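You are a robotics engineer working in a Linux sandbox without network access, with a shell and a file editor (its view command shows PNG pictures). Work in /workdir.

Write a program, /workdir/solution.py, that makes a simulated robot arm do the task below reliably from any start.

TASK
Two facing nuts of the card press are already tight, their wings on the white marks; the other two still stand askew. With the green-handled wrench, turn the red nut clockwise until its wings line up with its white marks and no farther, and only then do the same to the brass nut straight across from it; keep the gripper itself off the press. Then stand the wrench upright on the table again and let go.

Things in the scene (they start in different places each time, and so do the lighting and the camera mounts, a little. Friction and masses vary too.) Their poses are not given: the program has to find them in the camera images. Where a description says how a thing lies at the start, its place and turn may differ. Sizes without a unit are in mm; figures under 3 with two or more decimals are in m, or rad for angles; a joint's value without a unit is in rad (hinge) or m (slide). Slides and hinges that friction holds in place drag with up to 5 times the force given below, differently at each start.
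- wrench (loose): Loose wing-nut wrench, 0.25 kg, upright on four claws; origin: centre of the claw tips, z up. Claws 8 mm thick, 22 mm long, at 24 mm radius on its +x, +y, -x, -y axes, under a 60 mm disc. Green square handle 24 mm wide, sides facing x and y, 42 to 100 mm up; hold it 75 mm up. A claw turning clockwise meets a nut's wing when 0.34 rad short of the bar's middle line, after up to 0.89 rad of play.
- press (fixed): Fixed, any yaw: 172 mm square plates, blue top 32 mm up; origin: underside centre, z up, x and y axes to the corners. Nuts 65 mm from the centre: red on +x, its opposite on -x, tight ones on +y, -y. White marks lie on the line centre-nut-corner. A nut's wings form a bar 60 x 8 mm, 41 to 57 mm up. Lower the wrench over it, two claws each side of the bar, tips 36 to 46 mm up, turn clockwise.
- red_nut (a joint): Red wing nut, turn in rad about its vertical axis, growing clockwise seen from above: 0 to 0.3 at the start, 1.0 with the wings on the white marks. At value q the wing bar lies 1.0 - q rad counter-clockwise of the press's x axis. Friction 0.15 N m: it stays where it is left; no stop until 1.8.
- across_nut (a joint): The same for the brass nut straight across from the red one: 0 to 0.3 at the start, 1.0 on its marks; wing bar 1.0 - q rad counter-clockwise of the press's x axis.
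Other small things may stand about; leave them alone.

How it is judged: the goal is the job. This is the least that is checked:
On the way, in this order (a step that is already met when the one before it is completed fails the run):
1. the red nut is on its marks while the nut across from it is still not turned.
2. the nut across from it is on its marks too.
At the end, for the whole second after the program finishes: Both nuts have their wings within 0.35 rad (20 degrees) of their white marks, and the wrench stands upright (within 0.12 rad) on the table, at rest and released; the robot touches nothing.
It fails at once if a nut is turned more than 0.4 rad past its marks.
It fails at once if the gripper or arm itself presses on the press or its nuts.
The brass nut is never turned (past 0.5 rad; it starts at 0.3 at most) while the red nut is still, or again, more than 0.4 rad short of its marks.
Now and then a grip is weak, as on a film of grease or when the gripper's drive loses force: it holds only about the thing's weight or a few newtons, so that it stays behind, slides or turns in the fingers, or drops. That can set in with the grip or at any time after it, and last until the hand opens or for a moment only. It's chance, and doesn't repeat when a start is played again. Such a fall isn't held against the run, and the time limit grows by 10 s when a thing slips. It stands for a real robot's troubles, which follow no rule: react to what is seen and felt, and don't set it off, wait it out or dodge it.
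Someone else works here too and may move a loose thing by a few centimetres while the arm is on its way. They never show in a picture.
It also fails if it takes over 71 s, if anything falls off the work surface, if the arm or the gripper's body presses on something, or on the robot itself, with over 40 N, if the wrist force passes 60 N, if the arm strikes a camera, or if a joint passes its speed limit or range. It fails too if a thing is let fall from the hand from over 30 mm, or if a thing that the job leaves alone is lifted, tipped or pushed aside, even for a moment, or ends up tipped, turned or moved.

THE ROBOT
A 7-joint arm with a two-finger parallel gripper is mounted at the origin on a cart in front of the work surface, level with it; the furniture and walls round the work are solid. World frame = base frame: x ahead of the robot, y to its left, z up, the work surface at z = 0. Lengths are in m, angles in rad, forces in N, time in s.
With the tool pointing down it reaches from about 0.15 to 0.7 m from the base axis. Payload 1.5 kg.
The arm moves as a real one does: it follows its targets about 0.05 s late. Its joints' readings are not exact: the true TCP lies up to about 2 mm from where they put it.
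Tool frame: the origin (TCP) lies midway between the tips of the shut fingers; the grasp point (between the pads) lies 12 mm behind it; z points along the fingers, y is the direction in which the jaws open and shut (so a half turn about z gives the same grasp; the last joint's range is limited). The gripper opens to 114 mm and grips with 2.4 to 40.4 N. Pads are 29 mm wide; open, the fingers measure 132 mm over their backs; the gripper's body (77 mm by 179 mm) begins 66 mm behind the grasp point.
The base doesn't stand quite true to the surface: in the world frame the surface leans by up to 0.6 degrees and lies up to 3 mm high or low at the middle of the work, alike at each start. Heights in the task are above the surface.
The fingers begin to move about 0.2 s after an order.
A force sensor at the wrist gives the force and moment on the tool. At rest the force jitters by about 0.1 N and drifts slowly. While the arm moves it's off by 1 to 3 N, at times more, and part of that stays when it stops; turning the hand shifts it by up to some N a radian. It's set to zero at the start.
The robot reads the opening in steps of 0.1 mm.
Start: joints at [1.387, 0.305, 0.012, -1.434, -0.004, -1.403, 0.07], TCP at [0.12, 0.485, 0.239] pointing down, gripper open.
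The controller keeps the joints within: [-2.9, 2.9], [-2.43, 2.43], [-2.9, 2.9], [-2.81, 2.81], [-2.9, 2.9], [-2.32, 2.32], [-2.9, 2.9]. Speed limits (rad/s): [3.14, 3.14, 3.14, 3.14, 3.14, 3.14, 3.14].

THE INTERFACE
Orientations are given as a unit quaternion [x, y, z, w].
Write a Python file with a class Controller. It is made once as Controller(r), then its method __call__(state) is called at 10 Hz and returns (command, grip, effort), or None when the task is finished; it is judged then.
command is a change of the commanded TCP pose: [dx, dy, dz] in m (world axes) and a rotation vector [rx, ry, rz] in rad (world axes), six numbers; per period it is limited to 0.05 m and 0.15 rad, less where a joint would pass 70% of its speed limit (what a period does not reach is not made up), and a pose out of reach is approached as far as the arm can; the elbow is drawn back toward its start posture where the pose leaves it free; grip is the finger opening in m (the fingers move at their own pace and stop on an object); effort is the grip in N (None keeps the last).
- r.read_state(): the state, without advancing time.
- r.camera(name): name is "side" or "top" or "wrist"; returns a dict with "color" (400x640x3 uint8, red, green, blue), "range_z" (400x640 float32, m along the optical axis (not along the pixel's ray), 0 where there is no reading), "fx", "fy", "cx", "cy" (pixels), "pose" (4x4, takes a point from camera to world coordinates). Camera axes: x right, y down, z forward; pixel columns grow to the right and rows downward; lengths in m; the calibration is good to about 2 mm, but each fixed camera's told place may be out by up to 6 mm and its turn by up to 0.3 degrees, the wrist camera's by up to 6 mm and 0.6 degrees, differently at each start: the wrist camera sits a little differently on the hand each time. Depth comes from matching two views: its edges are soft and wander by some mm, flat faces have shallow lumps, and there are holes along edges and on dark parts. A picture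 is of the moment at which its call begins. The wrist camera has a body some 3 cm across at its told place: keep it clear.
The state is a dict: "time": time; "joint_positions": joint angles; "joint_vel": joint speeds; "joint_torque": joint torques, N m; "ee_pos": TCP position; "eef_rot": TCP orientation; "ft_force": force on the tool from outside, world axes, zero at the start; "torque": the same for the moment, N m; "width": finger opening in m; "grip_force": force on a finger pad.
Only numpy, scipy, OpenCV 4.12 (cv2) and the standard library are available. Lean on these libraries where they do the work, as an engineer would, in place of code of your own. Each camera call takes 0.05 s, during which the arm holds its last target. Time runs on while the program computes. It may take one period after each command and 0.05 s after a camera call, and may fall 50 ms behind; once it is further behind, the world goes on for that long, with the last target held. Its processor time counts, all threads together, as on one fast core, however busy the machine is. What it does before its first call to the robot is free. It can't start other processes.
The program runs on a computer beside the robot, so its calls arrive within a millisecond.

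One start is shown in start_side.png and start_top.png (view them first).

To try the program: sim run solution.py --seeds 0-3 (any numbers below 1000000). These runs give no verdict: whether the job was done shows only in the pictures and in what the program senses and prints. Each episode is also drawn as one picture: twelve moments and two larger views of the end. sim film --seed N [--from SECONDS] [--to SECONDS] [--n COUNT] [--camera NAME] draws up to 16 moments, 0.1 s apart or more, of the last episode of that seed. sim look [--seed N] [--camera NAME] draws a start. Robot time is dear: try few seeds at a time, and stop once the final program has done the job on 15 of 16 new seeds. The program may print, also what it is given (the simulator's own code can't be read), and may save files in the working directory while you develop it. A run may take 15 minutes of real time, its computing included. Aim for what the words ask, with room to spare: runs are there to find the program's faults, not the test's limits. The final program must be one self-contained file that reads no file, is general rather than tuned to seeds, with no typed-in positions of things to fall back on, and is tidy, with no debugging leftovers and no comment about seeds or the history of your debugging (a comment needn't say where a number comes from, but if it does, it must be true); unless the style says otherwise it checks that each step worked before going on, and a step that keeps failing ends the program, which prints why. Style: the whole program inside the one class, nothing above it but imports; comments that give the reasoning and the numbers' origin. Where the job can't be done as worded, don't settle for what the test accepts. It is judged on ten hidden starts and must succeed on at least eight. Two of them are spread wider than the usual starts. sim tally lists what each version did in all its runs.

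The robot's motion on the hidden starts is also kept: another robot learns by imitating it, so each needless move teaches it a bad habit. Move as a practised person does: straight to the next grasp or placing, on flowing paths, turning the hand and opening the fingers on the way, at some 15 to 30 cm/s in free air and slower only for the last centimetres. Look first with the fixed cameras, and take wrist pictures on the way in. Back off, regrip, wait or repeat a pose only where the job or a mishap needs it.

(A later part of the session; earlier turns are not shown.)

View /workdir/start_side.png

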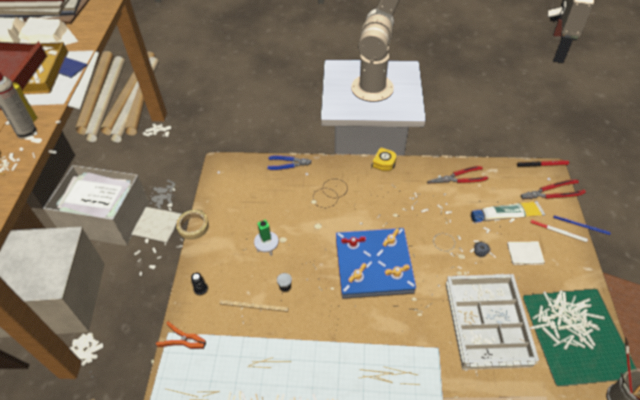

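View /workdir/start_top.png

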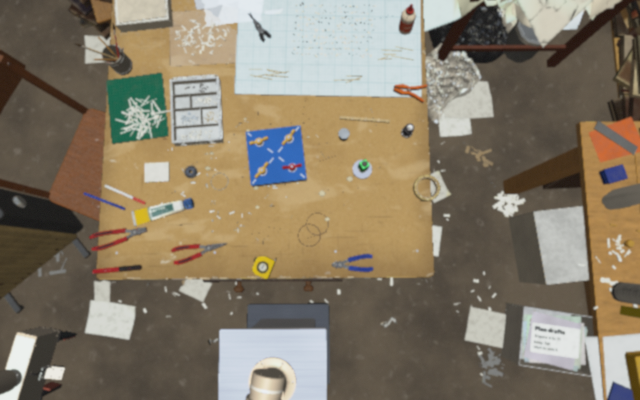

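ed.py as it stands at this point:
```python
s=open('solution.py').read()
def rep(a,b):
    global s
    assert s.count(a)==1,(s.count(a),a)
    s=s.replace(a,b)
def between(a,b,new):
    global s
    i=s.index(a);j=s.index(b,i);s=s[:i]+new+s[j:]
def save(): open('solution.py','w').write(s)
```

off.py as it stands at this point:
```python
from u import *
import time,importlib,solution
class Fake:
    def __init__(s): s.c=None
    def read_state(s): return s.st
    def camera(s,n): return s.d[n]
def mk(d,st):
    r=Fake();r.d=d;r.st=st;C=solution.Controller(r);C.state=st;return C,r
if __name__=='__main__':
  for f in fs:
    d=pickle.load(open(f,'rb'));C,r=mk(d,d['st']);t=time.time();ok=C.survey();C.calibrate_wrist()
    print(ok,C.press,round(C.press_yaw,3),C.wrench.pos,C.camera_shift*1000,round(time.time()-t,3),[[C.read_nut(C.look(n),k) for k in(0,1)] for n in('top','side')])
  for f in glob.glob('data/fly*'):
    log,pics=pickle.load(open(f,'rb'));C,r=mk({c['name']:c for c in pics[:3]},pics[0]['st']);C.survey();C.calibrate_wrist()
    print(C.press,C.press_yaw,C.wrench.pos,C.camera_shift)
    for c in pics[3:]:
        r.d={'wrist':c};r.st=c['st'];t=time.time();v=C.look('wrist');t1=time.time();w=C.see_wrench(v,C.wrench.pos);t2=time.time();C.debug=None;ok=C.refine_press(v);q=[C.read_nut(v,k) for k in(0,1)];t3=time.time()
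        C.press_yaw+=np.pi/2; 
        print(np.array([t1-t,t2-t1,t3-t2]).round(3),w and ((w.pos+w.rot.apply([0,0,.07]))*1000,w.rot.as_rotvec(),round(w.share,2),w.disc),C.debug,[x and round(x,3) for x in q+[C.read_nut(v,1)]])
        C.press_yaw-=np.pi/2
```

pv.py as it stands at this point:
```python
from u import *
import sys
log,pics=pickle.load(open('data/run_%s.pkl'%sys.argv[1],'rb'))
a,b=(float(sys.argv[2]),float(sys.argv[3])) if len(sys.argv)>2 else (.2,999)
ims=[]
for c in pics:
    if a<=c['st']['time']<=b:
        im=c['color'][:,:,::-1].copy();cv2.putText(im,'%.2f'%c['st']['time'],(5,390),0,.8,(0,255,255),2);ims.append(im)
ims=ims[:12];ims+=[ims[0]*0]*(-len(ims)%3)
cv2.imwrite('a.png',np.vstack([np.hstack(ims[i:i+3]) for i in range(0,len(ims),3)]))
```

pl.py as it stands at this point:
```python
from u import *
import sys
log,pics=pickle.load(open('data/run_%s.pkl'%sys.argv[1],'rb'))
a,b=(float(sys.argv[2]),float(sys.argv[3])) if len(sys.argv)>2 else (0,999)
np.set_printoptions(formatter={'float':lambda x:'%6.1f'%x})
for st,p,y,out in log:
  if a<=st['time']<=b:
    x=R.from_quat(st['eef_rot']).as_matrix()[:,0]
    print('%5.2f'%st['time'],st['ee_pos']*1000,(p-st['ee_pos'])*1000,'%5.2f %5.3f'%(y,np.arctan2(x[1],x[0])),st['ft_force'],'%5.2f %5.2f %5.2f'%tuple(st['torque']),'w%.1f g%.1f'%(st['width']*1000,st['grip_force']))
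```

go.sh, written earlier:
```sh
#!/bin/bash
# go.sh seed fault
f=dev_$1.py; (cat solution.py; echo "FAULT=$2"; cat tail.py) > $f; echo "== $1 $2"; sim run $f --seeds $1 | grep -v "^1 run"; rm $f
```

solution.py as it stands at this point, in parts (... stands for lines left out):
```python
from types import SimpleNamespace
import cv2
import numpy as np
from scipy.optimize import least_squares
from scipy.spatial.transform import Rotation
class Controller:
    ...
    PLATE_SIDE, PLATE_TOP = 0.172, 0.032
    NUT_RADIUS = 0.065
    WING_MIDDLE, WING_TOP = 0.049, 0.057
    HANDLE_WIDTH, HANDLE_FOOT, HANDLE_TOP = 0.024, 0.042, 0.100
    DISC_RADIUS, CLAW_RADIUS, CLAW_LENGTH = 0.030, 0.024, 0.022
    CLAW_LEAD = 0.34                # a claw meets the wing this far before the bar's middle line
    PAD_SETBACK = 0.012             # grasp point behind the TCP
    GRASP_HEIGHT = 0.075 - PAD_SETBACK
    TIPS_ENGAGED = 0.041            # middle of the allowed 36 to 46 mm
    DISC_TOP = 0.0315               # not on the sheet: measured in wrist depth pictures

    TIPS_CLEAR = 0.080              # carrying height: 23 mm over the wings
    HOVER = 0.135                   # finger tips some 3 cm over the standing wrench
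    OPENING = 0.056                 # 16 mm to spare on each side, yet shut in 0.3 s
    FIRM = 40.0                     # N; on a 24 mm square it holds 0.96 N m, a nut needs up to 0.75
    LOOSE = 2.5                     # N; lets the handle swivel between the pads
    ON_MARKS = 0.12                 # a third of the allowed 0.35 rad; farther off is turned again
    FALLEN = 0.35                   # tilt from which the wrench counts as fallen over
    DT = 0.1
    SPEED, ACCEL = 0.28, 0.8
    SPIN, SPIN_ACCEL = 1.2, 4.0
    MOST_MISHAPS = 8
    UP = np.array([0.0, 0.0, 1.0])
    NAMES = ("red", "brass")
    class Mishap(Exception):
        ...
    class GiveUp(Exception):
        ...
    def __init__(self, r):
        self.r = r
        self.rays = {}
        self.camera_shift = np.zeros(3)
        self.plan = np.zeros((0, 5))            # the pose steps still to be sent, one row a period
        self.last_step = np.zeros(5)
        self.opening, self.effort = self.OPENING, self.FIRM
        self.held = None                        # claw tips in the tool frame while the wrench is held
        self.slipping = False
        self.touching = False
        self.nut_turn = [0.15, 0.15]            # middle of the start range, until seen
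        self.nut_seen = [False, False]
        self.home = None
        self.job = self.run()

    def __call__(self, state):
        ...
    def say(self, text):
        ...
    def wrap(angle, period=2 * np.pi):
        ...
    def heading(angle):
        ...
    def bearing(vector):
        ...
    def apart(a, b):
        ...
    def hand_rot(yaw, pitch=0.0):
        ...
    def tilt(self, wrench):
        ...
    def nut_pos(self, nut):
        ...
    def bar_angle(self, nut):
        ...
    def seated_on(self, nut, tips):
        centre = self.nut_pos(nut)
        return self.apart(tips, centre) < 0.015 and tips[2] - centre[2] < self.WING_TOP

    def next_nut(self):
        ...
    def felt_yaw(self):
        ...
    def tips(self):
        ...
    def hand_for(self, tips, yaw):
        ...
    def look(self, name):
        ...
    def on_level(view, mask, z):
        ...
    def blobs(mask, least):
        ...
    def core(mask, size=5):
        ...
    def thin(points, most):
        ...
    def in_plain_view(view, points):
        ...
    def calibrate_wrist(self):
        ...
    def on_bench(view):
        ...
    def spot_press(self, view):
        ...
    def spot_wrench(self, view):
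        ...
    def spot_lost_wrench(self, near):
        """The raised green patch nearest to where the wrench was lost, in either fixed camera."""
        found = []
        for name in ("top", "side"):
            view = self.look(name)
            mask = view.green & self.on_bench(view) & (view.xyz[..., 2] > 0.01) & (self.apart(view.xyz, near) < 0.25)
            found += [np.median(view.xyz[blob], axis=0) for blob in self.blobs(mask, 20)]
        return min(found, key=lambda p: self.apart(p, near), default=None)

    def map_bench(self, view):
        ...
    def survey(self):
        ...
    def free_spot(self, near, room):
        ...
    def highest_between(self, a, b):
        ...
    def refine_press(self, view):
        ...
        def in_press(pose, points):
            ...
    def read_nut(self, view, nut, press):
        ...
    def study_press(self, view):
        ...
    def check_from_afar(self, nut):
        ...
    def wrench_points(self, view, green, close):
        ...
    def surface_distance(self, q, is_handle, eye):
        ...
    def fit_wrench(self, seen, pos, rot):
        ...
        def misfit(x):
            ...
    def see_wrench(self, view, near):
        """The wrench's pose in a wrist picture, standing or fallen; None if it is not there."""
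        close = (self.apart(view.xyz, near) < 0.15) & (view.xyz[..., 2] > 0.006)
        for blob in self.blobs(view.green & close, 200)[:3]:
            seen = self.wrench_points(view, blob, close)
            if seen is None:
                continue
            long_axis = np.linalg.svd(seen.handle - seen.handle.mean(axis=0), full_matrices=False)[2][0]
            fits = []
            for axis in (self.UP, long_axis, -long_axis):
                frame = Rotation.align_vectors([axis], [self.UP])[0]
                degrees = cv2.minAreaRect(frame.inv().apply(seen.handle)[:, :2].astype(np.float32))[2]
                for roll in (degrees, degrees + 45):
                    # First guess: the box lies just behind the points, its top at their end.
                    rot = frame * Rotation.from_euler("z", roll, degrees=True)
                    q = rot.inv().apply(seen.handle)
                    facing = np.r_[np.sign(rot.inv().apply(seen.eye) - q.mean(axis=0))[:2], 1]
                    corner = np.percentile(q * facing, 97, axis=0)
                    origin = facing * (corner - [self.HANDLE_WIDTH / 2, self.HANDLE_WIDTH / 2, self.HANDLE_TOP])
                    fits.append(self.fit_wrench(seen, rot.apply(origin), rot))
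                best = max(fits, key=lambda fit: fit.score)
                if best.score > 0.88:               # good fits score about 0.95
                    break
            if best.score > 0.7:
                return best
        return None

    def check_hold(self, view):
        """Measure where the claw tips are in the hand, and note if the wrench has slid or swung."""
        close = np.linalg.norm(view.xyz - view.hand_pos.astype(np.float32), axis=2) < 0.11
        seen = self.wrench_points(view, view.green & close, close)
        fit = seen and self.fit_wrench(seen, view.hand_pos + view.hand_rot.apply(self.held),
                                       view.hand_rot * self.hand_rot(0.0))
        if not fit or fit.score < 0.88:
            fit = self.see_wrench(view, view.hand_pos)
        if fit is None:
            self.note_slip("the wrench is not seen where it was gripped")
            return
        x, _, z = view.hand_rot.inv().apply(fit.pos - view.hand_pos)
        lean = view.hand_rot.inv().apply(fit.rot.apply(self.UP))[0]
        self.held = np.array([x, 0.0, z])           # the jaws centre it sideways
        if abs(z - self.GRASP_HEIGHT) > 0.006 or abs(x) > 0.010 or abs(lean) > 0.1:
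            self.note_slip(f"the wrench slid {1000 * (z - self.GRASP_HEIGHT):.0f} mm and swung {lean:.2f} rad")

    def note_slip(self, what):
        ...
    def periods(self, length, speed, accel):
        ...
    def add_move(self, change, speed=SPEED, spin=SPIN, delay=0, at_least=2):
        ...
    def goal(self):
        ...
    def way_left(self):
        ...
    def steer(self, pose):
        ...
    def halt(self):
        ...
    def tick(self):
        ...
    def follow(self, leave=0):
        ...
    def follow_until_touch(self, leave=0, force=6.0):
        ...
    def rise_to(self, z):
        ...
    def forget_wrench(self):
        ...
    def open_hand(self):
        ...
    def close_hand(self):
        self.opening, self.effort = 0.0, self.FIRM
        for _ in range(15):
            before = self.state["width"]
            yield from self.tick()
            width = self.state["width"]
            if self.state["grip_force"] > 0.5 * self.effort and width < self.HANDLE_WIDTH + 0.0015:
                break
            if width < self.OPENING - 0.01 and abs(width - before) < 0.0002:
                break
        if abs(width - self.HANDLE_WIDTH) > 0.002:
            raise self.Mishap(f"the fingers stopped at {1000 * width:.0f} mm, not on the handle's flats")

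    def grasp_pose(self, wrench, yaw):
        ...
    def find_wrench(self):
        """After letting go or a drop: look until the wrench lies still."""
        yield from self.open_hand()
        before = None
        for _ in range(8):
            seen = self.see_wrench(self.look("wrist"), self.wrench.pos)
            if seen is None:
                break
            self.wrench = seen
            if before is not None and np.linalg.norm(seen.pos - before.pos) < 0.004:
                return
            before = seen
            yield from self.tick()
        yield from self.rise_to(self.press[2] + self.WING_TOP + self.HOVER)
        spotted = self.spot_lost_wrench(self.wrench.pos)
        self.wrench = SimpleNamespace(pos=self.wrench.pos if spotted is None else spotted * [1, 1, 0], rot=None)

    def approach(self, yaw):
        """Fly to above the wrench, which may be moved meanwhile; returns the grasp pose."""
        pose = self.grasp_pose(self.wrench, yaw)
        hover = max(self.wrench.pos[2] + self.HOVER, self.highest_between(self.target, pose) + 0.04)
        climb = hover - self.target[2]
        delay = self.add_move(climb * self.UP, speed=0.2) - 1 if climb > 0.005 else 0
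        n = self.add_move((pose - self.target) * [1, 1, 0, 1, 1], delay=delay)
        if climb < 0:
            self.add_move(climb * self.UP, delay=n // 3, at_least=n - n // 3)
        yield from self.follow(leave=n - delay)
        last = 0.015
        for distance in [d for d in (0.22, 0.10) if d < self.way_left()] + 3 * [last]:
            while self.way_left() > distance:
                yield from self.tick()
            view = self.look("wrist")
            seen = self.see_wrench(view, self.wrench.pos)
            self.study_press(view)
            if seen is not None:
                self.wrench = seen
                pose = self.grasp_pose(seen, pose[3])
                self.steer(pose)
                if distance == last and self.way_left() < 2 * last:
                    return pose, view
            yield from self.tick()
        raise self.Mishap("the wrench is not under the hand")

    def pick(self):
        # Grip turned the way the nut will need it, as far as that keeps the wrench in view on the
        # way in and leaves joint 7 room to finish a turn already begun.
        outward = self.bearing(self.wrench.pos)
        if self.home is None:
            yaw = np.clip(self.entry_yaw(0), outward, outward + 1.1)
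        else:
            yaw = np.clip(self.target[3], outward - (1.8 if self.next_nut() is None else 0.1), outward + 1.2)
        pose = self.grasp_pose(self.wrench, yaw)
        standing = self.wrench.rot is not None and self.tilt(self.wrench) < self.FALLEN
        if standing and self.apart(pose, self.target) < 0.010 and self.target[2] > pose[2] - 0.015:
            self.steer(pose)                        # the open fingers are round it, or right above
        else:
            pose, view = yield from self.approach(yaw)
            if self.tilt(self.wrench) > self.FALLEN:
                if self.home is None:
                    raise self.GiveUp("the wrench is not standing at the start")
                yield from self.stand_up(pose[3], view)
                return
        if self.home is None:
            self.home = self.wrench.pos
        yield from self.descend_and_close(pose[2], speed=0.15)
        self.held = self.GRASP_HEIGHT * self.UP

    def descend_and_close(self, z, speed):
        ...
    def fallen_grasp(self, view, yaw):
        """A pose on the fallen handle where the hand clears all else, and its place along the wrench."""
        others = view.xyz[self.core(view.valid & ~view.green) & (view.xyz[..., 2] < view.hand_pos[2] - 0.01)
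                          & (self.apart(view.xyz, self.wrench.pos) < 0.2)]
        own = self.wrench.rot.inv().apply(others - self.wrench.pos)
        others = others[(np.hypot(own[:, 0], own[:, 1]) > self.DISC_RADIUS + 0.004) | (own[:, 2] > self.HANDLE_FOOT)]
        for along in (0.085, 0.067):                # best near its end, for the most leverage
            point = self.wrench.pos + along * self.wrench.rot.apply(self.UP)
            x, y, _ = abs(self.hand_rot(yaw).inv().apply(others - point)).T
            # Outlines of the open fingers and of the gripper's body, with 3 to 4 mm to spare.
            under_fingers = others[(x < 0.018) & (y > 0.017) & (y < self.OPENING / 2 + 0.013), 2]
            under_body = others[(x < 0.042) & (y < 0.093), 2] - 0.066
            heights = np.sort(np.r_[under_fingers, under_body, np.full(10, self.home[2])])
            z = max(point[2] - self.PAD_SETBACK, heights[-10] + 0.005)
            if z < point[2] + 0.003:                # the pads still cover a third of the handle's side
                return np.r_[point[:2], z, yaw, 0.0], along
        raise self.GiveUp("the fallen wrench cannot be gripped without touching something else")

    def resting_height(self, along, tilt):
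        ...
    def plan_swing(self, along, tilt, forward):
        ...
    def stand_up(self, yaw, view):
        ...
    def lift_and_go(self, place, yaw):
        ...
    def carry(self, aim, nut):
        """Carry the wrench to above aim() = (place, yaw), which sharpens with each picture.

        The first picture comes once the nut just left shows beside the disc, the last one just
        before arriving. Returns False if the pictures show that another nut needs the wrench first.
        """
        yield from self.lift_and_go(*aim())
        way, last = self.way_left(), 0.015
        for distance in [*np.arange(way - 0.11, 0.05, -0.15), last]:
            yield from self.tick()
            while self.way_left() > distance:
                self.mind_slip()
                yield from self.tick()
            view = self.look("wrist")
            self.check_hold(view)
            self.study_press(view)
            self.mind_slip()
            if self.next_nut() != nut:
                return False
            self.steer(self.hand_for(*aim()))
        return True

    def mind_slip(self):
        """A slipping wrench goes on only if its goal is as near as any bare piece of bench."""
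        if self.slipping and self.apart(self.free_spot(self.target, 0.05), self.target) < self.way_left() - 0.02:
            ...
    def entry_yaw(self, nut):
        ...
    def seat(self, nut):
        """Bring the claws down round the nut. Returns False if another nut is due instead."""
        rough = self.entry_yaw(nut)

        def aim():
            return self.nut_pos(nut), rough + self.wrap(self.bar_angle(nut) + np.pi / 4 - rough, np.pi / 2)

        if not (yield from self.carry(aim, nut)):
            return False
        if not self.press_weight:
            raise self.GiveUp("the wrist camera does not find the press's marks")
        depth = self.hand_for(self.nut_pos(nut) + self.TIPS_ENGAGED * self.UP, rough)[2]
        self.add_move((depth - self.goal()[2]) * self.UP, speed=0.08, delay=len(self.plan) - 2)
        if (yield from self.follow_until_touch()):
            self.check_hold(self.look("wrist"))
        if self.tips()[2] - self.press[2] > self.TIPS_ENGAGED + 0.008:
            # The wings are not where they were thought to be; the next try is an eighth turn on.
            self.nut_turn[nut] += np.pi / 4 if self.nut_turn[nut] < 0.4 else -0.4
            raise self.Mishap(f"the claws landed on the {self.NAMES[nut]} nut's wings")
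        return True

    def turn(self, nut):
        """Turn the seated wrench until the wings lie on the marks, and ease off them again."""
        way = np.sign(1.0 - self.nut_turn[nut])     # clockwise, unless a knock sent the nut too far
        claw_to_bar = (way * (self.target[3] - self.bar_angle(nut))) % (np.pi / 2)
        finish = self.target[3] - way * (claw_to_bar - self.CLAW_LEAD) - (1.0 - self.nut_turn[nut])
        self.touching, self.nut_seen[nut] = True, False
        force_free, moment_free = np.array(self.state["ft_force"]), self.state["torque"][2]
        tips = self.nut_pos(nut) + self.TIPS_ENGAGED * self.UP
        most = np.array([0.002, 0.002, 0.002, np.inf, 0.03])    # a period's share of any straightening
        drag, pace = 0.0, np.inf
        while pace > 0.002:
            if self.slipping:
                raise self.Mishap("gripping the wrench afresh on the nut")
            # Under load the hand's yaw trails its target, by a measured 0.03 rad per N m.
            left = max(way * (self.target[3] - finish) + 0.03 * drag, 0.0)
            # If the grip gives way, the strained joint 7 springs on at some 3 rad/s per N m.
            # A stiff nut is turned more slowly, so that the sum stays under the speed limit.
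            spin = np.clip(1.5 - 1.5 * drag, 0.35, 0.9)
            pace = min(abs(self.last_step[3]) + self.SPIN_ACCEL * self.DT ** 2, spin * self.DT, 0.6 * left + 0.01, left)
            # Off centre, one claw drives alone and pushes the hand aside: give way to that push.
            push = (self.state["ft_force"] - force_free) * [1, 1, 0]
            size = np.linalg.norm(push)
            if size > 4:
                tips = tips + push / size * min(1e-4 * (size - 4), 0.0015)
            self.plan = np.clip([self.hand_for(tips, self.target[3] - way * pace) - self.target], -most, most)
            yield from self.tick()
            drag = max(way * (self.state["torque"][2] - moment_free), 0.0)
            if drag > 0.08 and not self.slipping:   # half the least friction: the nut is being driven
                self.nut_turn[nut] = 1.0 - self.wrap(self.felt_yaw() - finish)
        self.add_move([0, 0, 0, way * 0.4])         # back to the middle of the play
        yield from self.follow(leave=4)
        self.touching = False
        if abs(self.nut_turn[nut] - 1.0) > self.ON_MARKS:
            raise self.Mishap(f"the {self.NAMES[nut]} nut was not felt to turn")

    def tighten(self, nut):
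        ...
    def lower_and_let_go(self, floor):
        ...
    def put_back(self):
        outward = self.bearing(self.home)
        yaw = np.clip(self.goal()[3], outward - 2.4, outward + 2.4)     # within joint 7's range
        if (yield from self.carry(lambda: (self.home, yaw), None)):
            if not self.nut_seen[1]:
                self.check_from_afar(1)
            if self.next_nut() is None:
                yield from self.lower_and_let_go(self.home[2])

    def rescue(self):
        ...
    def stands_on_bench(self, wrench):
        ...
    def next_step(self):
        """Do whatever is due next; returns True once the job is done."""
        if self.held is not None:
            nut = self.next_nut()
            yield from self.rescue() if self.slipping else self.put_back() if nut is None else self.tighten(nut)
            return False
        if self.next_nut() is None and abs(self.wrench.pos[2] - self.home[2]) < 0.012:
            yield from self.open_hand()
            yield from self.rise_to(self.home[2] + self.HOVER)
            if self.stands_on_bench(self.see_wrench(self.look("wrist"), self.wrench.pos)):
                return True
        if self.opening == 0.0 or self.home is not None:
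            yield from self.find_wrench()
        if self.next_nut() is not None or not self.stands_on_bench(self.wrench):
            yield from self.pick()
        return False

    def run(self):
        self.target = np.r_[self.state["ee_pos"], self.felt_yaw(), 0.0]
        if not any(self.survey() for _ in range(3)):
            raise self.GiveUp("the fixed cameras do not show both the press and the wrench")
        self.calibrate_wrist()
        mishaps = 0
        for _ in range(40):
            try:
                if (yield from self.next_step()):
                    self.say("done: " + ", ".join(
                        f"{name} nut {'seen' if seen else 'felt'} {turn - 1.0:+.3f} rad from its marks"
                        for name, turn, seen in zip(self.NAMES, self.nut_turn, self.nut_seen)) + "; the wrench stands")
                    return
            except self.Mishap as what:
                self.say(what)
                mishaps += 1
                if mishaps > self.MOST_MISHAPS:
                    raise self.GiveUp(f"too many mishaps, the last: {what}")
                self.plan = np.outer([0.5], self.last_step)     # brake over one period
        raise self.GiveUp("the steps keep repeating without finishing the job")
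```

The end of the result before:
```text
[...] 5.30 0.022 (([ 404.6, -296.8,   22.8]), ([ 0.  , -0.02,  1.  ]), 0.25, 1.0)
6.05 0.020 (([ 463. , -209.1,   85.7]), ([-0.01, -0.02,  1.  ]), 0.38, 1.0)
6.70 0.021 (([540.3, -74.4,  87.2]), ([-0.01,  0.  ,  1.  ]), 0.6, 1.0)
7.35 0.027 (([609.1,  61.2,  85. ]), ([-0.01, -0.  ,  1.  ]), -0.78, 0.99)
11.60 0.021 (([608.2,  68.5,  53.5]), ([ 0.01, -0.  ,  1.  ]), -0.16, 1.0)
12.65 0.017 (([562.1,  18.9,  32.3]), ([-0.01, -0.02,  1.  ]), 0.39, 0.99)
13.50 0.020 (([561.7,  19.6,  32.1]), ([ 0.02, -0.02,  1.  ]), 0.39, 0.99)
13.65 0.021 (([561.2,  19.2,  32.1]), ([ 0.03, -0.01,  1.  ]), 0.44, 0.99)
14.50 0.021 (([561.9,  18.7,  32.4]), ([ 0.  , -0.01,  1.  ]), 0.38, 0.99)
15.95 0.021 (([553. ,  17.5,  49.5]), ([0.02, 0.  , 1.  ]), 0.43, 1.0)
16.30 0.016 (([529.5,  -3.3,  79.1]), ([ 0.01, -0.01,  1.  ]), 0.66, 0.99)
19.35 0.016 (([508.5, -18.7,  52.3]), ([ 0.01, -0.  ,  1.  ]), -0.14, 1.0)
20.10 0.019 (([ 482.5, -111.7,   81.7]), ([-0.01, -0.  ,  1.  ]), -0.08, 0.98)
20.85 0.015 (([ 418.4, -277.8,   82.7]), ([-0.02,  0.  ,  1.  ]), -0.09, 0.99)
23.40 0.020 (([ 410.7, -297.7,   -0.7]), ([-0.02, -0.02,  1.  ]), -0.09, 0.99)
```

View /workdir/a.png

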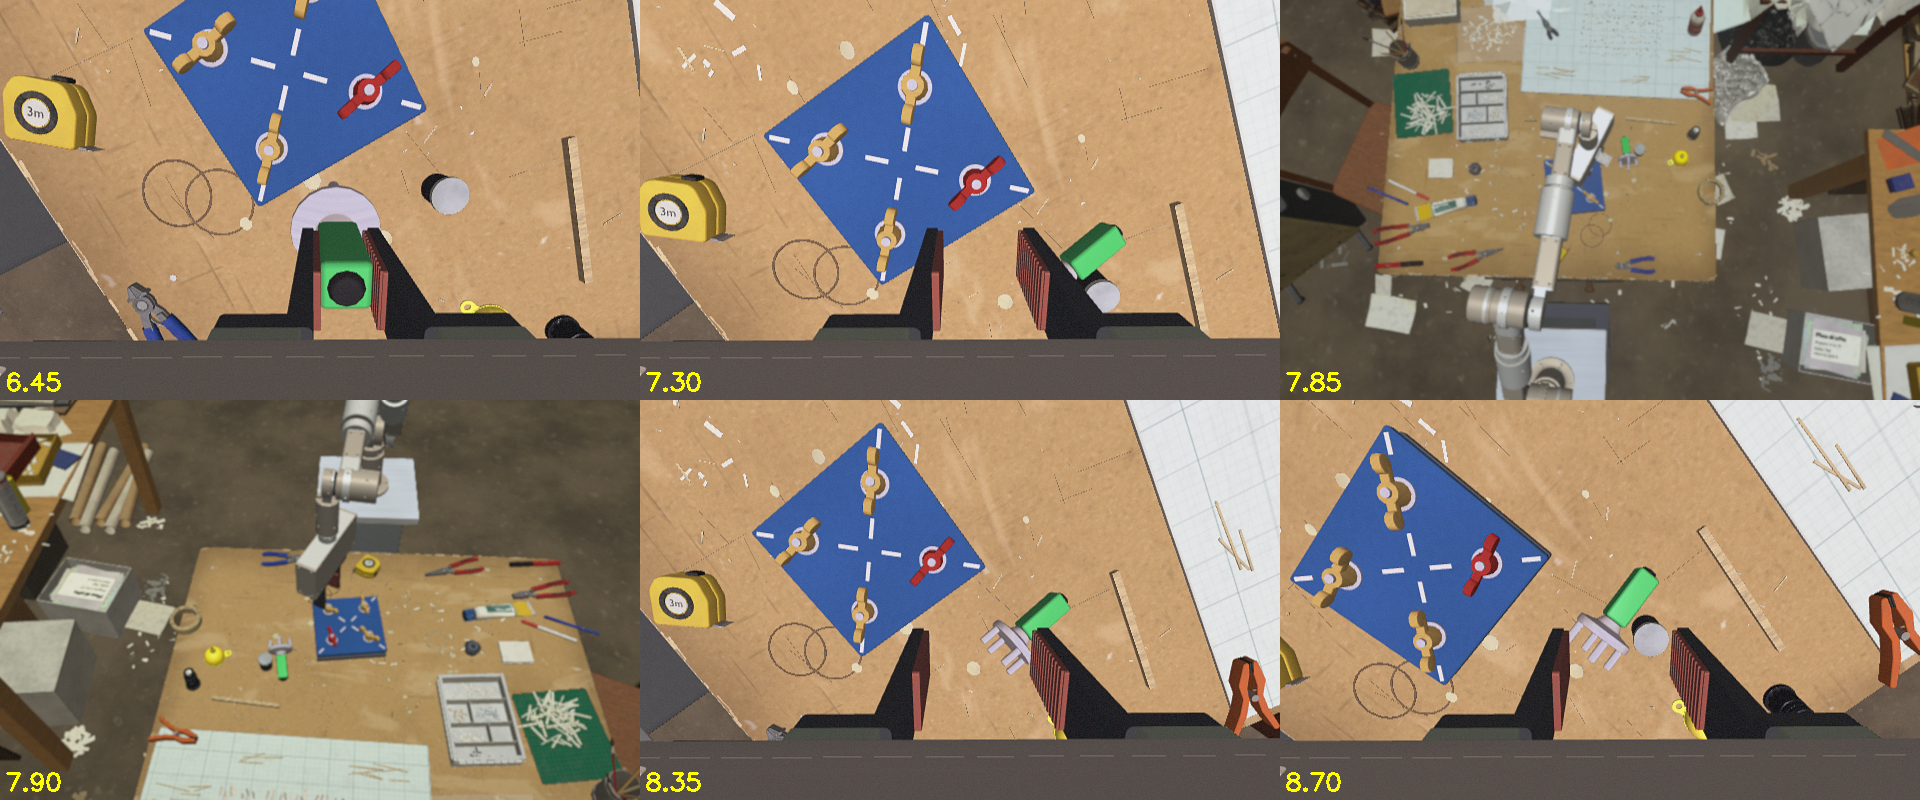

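```bash
cd /workdir; python - <<'E'
from ed import *
rep("    FIRM = 40.0","    NARROW = 0.036                  # for a fallen wrench, which may lie close to other things\n    FIRM = 40.0")
rep("(y < self.OPENING / 2 + 0.013)","(y < self.NARROW / 2 + 0.012)")
rep("(y > 0.017)","(y > 0.016)")
rep("for along in (0.085, 0.067): ","for along in (0.085, 0.091, 0.067):")
rep("        self.steer(pose)\n        yield from self.follow(leave=2)\n","        self.steer(pose)\n        self.opening = self.NARROW\n        yield from self.follow(leave=2)\n")
rep('''        self.opening, self.effort = 0.0, self.FIRM
''','''        shutting = self.opening - 0.003
        self.opening, self.effort = 0.0, self.FIRM
''')
rep("if width < self.OPENING - 0.01 and","if width < shutting and")
rep("if best.score > 0.88:               # good fits score about 0.95","if best.score > 0.95:               # true fits score 0.95 to 1")
rep("if best.score > 0.7:","if best.score > 0.8:")
rep("fit.score < 0.88","fit.score < 0.93")
rep('''by a measured 0.03 rad per N m.''','''by a measured 0.01 rad plus 0.03 per N m.''')
rep("finish) + 0.03 * drag, 0.0)","finish) + 0.01 + 0.03 * drag, 0.0)")
rep("tips[2] - centre[2] < self.WING_TOP","tips[2] - centre[2] < self.WING_MIDDLE")
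between("        if self.tips()[2] - self.press[2] > self.TIPS_ENGAGED + 0.008","    def turn(",'''        if not self.seated_on(nut, self.tips()):
            yield from self.step_back(nut)
            raise self.Mishap(f"the claws did not go down round the {self.NAMES[nut]} nut")
        return True

    def step_back(self, nut):
        """After a failed try, draw back until the nut lies under the camera and take a fresh look."""
        yaw = self.goal()[3]
        yield from self.lift_and_go(self.nut_pos(nut) - 0.08 * self.heading(yaw), yaw)
        yield from self.follow()
        self.study_press(self.look("wrist"))

''')
rep('''            raise self.Mishap(f"the {self.NAMES[nut]} nut was not felt''','''            yield from self.step_back(nut)
            raise self.Mishap(f"the {self.NAMES[nut]} nut was not felt''')
rep('''            self.steer(self.hand_for(*aim()))
        return True
''','''            self.steer(self.hand_for(*aim()))
        for turned in range(2 if nut is None else nut):
            if not self.nut_seen[turned]:
                self.check_from_afar(turned)
        return self.next_nut() == nut
''')
rep('''            if not self.nut_seen[1]:
                self.check_from_afar(1)
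            if self.next_nut() is None:
                yield from self.lower_and_let_go(self.home[2])
''','''            yield from self.lower_and_let_go(self.home[2])
''')
between("        yield from self.rise_to(self.press[2] + self.WING_TOP + self.HOVER)","    def approach",'''        highest = self.press[2] + self.WING_TOP     # it might stand on a nut
        yield from self.rise_to(highest + self.HOVER)
        self.wrench = SimpleNamespace(pos=np.r_[self.spot_lost_wrench(self.wrench.pos)[:2], highest], rot=None)

''')
rep("near), default=None)","near), default=near)")
rep("        if self.opening == 0.0 or self.home is not None:\n","        if self.mishaps or self.home is not None:   # it has been touched since the survey\n")
rep("        mishaps = 0\n","")
rep("                mishaps += 1\n                if mishaps >","                self.mishaps += 1\n                if self.mishaps >")
rep("        self.home = None\n","        self.home = None                        # where the wrench stood: known to be bare bench\n        self.mishaps = 0\n")
save()
E
./go.sh 6 '("drop","T>.9",.05)' >o6 & ./go.sh 9 '("drop","q[0]>.9 and dp<.06 and tips[2]>.07",.4)' > o3 & ./go.sh 1 '("drop","q[0]>.9 and tips[2]>.043",99)' > o8 & ./go.sh 4 '("weak","T>1.0",99)' >o7; wait; cat o6 o3 o8 o7
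```

```text
== 6 ("drop","T>.9",.05)
seed 6: ran (31.75 s)
  peaks (forces smoothed over 0.04 s; joint_speed as a share of its limit): {'wrist_N': 6.83, 'joint_speed': 0.46}
  printed:
    FAULT drop 6.25 [ 0.535 -0.209  0.085]
    [ 6.7 s] the wrench left the fingers
    [ 8.7 s] standing the fallen wrench up
    [30.4 s] done: red nut seen -0.010 rad from its marks, brass nut seen +0.037 rad from its marks; the wrench stands
    LOG 34103_2190
seed 6 drawn, picture: /workdir/pics/film_35_6.png
== 9 ("drop","q[0]>.9 and dp<.06 and tips[2]>.07",.4)
seed 9: ran (21.55 s)
  peaks (forces smoothed over 0.04 s; joint_speed as a share of its limit): {'wrist_N': 6.56, 'joint_speed': 0.53}; upsets: ['wrench was moved 22 mm at 3.0 s']
  printed:
    FAULT drop 10.55 [0.708 0.022 0.083]
    [10.8 s] the grip has gone weak
    [11.9 s] gripping the wrench afresh on the nut
    [20.2 s] done: red nut seen +0.093 rad from its marks, brass nut seen -0.018 rad from its marks; the wrench stands
    LOG 32996_2191
seed 9 drawn, picture: /workdir/pics/film_36_9.png
== 1 ("drop","q[0]>.9 and tips[2]>.043",99)
seed 1: ran (21.9 s)
  peaks (forces smoothed over 0.04 s; joint_speed as a share of its limit): {'wrist_N': 6.76, 'joint_speed': 0.67}
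  printed:
    FAULT drop 9.7 [0.526 0.144 0.047]
    [ 9.9 s] the grip has gone weak
    [ 9.9 s] setting the wrench down to grip it afresh
    [20.6 s] done: red nut seen +0.019 rad from its marks, brass nut seen +0.006 rad from its marks; the wrench stands
    LOG 35801_2195
seed 1 drawn, picture: /workdir/pics/film_38_1.png
== 4 ("weak","T>1.0",99)
seed 4: ran (23.55 s)
  peaks (forces smoothed over 0.04 s; joint_speed as a share of its limit): {'wrist_N': 8.82, 'joint_speed': 0.46}
  printed:
    FAULT weak 5.75 [ 0.454 -0.182  0.084]
    [ 6.0 s] the grip has gone weak
    [ 6.0 s] setting the wrench down to grip it afresh
    [22.2 s] done: red nut seen +0.002 rad from its marks, brass nut seen +0.002 rad from its marks; the wrench stands
    LOG 35991_2189
seed 4 drawn, picture: /workdir/pics/film_37_4.png
```

```bash
cd /workdir; cat > off4.py <<'E'
from off import *
import sys
for key in sys.argv[1:]:
    log,pics=pickle.load(open('data/run_%s.pkl'%key,'rb'));C,r=mk({c['name']:c for c in pics[:3]},pics[0]['st']);C.survey();C.calibrate_wrist()
    print(key,'jv',max((abs(l[0]['joint_vel']).max().round(2),l[0]['time']) for l in log),'q7',max(abs(l[0]['joint_positions'][6]) for l in log))
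    for c in pics[3:]:
        r.d={c['name']:c};r.st=c['st'];v=C.look(c['name'])
        if c['name']=='wrist': C.refine_press(v);p=C.press
        else: p=C.spot_press(v);p=p and p[0]
        if p is None: continue
        q=[C.read_nut(v,k,p) for k in(0,1)]
        if any(q): print('  %.2f'%c['st']['time'],c['name'],[x and round(float(x),3) for x in q])
E
python off4.py 32996_2191 34103_2190 35801_2195; python pv.py 32996_2191 9 21; python pl.py 32996_2191 10.3 14.5|cut -c1-140
```

View /workdir/a.png

```text
32996_2191 jv (np.float64(1.65), 3.15) q7 2.093334462012069
  5.85 wrist [None, 0.17]
  6.50 wrist [0.087, None]
  11.15 wrist [1.093, None]
  16.25 wrist [1.085, None]
  16.90 wrist [None, 0.982]
34103_2190 jv (np.float64(1.36), 3.25) q7 1.8184260898697637
  2.65 wrist [0.025, 0.063]
  6.45 wrist [0.015, 0.065]
  7.30 wrist [0.015, 0.071]
  7.90 side [None, 0.066]
  8.35 wrist [0.012, 0.071]
  8.70 wrist [0.018, 0.098]
  18.35 wrist [0.015, 0.071]
  18.70 wrist [None, 0.065]
  23.10 wrist [0.993, None]
  26.45 wrist [0.998, None]
  27.20 wrist [0.991, 0.99]
  27.85 wrist [None, 1.036]
35801_2195 jv (np.float64(1.86), 2.85) q7 1.7358447677125866
  6.10 wrist [0.04, 0.118]
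  6.35 wrist [None, 0.119]
  9.80 wrist [None, 0.087]
  9.95 wrist [None, 0.094]
  11.20 wrist [None, 0.091]
  11.35 wrist [None, 0.086]
  12.40 wrist [None, 0.093]
  13.45 wrist [0.981, None]
  17.45 wrist [1.014, 1.005]
10.35 [ 703.6   36.9  135.6] [   1.8  -11.9    9.3]  0.80 0.740 [  -0.6   -0.0   -2.9]  0.05  0.02  0.02 w25.0 g40.0
10.45 [ 705.0   32.1  143.8] [   0.5  -20.7    1.1]  0.89 0.770 [  -0.6    1.0   -2.3]  0.12  0.00 -0.02 w25.0 g40.0
10.55 [ 706.5   20.9  146.2] [  -0.8  -25.8   -1.2]  1.01 0.847 [  -0.5    0.9   -2.6]  0.11  0.02  0.00 w25.0 g40.0
10.65 [ 707.3    4.7  147.5] [  -1.4  -25.9   -2.6]  1.12 0.947 [   0.3   -0.2   -4.5]  0.03  0.00 -0.01 w25.0 g2.4
10.75 [ 708.4  -13.1  147.9] [  -2.3  -24.4   -2.9]  1.23 1.058 [  -0.2   -0.3   -2.0] -0.01 -0.01  0.01 w25.0 g2.4
10.85 [ 708.5  -30.6  147.6] [  -2.3  -23.3   -2.7]  1.34 1.171 [   0.7   -1.2   -1.1] -0.01 -0.01  0.01 w25.0 g2.4
10.95 [ 707.7  -47.9  147.5] [  -1.3  -22.4   -2.5]  1.45 1.285 [   1.0   -1.2   -2.0] -0.01  0.00  0.01 w25.0 g2.4
11.05 [ 706.4  -64.8  148.1] [   0.2  -19.1   -3.2]  1.54 1.396 [  -0.8    1.0   -3.6]  0.02 -0.00 -0.00 w25.0 g2.4
11.15 [ 705.6  -81.7  150.8] [   0.9  -10.4   -5.9]  1.60 1.495 [  -0.6   -1.7   -2.4] -0.11  0.00  0.01 w24.9 g3.8
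11.30 [ 704.8  -94.6  152.4] [   1.7   -0.1  -11.3]  1.62 1.564 [  -0.2   -0.6   -0.2] -0.04  0.05  0.01 w23.9 g40.0
11.40 [ 706.3  -96.6  150.9] [   0.2    1.8  -17.6]  1.62 1.605 [   0.1   -1.2   -2.6] -0.08  0.02 -0.01 w23.9 g40.0
11.50 [ 708.1  -99.0  145.3] [  -1.7    4.3  -19.7]  1.62 1.615 [   0.1   -2.4   -1.1] -0.16 -0.00  0.02 w23.9 g40.0
11.60 [ 708.7  -96.1  132.8] [  -2.3    1.4  -15.0]  1.62 1.618 [  -1.0   -1.3   -2.5]  0.01 -0.01  0.00 w23.9 g40.0
11.70 [ 708.1  -94.1  123.1] [  -1.7   -0.7  -13.0]  1.62 1.621 [  -0.5   -0.5   -3.1]  0.00  0.01 -0.00 w23.9 g40.0
11.80 [ 707.7  -92.1  114.3] [  -1.3   -2.6   -8.1]  1.62 1.624 [  -0.2    1.4   -2.5]  0.06  0.01 -0.01 w23.9 g40.0
11.90 [ 707.3  -93.0  107.6] [  -0.9   -1.7   -4.8]  1.62 1.623 [  -0.1   -0.4   -2.7]  0.02  0.02  0.01 w23.9 g40.0
12.05 [ 707.1  -94.6  104.7] [  -0.7   -0.1   -3.5]  1.62 1.621 [  -0.2   -0.8   -1.9] -0.04 -0.00  0.00 w23.9 g40.0
12.15 [ 707.0  -94.9  103.5] [  -0.6    0.2   -1.2]  1.62 1.614 [  -0.0    0.6    2.9]  0.17  0.07  0.00 w23.9 g40.0
12.25 [ 707.0  -94.8  103.5] [  -0.6    0.1   -0.0]  1.62 1.615 [   0.4   -0.3    2.3]  0.04  0.02  0.01 w23.9 g40.0
12.35 [ 707.0  -94.8  103.5] [  -0.6    0.1   -0.0]  1.62 1.617 [   0.4   -0.1    2.9]  0.09  0.03 -0.00 w23.9 g40.0
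12.45 [ 707.0  -94.8  103.5] [  -0.6    0.1   -0.0]  1.62 1.618 [   0.2   -0.1    2.9]  0.05  0.02  0.01 w23.9 g40.0
12.55 [ 707.0  -94.8  103.5] [  -0.6    0.1   -0.0]  1.62 1.619 [   0.6   -0.4    3.2]  0.05 -0.06 -0.02 w23.9 g40.0
12.65 [ 705.2  -94.6  101.8] [   1.2   -0.2    1.6]  1.62 1.620 [  -0.1   -0.1   -0.4] -0.00  0.00 -0.01 w30.8 g0.0
12.75 [ 704.8  -94.5  101.5] [   1.7   -0.2    2.0]  1.62 1.620 [  -0.0   -0.3   -0.3]  0.01  0.02  0.01 w41.6 g0.0
12.90 [ 705.9  -94.6  102.2] [   0.8   -0.6   -0.9]  1.61 1.621 [  -0.2   -0.4    0.1]  0.01 -0.00 -0.01 w54.8 g0.0
13.05 [ 707.2  -94.7  102.4] [   0.1   -1.7   -3.3]  1.60 1.619 [  -0.2   -0.0    0.1]  0.01  0.03  0.01 w56.0 g0.0
13.15 [ 708.0  -95.6  100.9] [  -0.4   -1.2   -1.8]  1.59 1.606 [  -0.6   -0.3    0.1]  0.01 -0.00  0.00 w56.0 g0.0
13.25 [ 707.8  -96.8   99.0] [  -0.2   -0.0    0.1]  1.59 1.594 [  -0.1   -0.7   -0.5]  0.01  0.00 -0.00 w56.0 g0.0
13.35 [ 708.1  -97.6   99.3] [  -0.5    0.8   -0.2]  1.59 1.591 [  -0.3   -0.3   -0.2]  0.01  0.01  0.01 w49.1 g0.0
13.45 [ 708.0  -97.9   99.5] [  -0.5    1.1   -0.4]  1.59 1.590 [  -0.2   -0.1   -0.3]  0.01 -0.01 -0.00 w38.2 g0.0
13.55 [ 707.8  -97.9   99.5] [  -0.3    1.1   -0.5]  1.59 1.589 [  -0.2   -0.1   -0.2] -0.00  0.00 -0.01 w27.0 g0.0
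13.65 [ 707.4  -97.6   99.5] [  -1.0    2.8    1.5]  1.55 1.591 [  -0.1   -0.3   -0.1] -0.05 -0.00  0.01 w24.0 g39.7
13.75 [ 707.4  -97.6   99.5] [  -1.0    3.4    3.5]  1.47 1.572 [   0.1   -0.2   -0.5]  0.03  0.00  0.01 w24.0 g39.7
13.85 [ 707.1  -95.7   99.6] [  -0.7    1.5    5.4]  1.38 1.512 [   0.7   -0.2   -2.7] -0.02 -0.08  0.02 w24.0 g39.7
13.95 [ 705.2  -93.5  101.6] [   1.2   -0.7    3.9]  1.29 1.428 [  -0.1   -0.3   -1.9] -0.01  0.02 -0.01 w24.0 g39.7
14.05 [ 705.1  -91.7  103.7] [   1.3   -2.5    1.8]  1.20 1.335 [   0.1    0.1   -2.0] -0.00 -0.00  0.01 w24.0 g39.7
14.15 [ 704.6  -91.5  103.8] [   1.7   -2.7    1.6]  1.11 1.251 [  -1.0   -0.3   -2.1] -0.09  0.12  0.02 w24.0 g39.7
14.25 [ 704.0  -93.4  103.6] [   2.4   -0.7    1.8]  1.02 1.162 [  -1.7   -0.5   -2.7] -0.15  0.21  0.01 w24.0 g39.7
14.35 [ 703.7  -95.3  103.5] [   2.6    1.1    1.9]  0.96 1.087 [  -0.6   -0.5   -2.6] -0.01  0.17  0.62 w24.1 g39.9
14.45 [ 703.9  -94.8  103.5] [   2.5    0.6    1.9]  0.90 1.016 [  -0.7   -1.7   -2.2] -0.30  0.15  0.58 w24.1 g39.9
```

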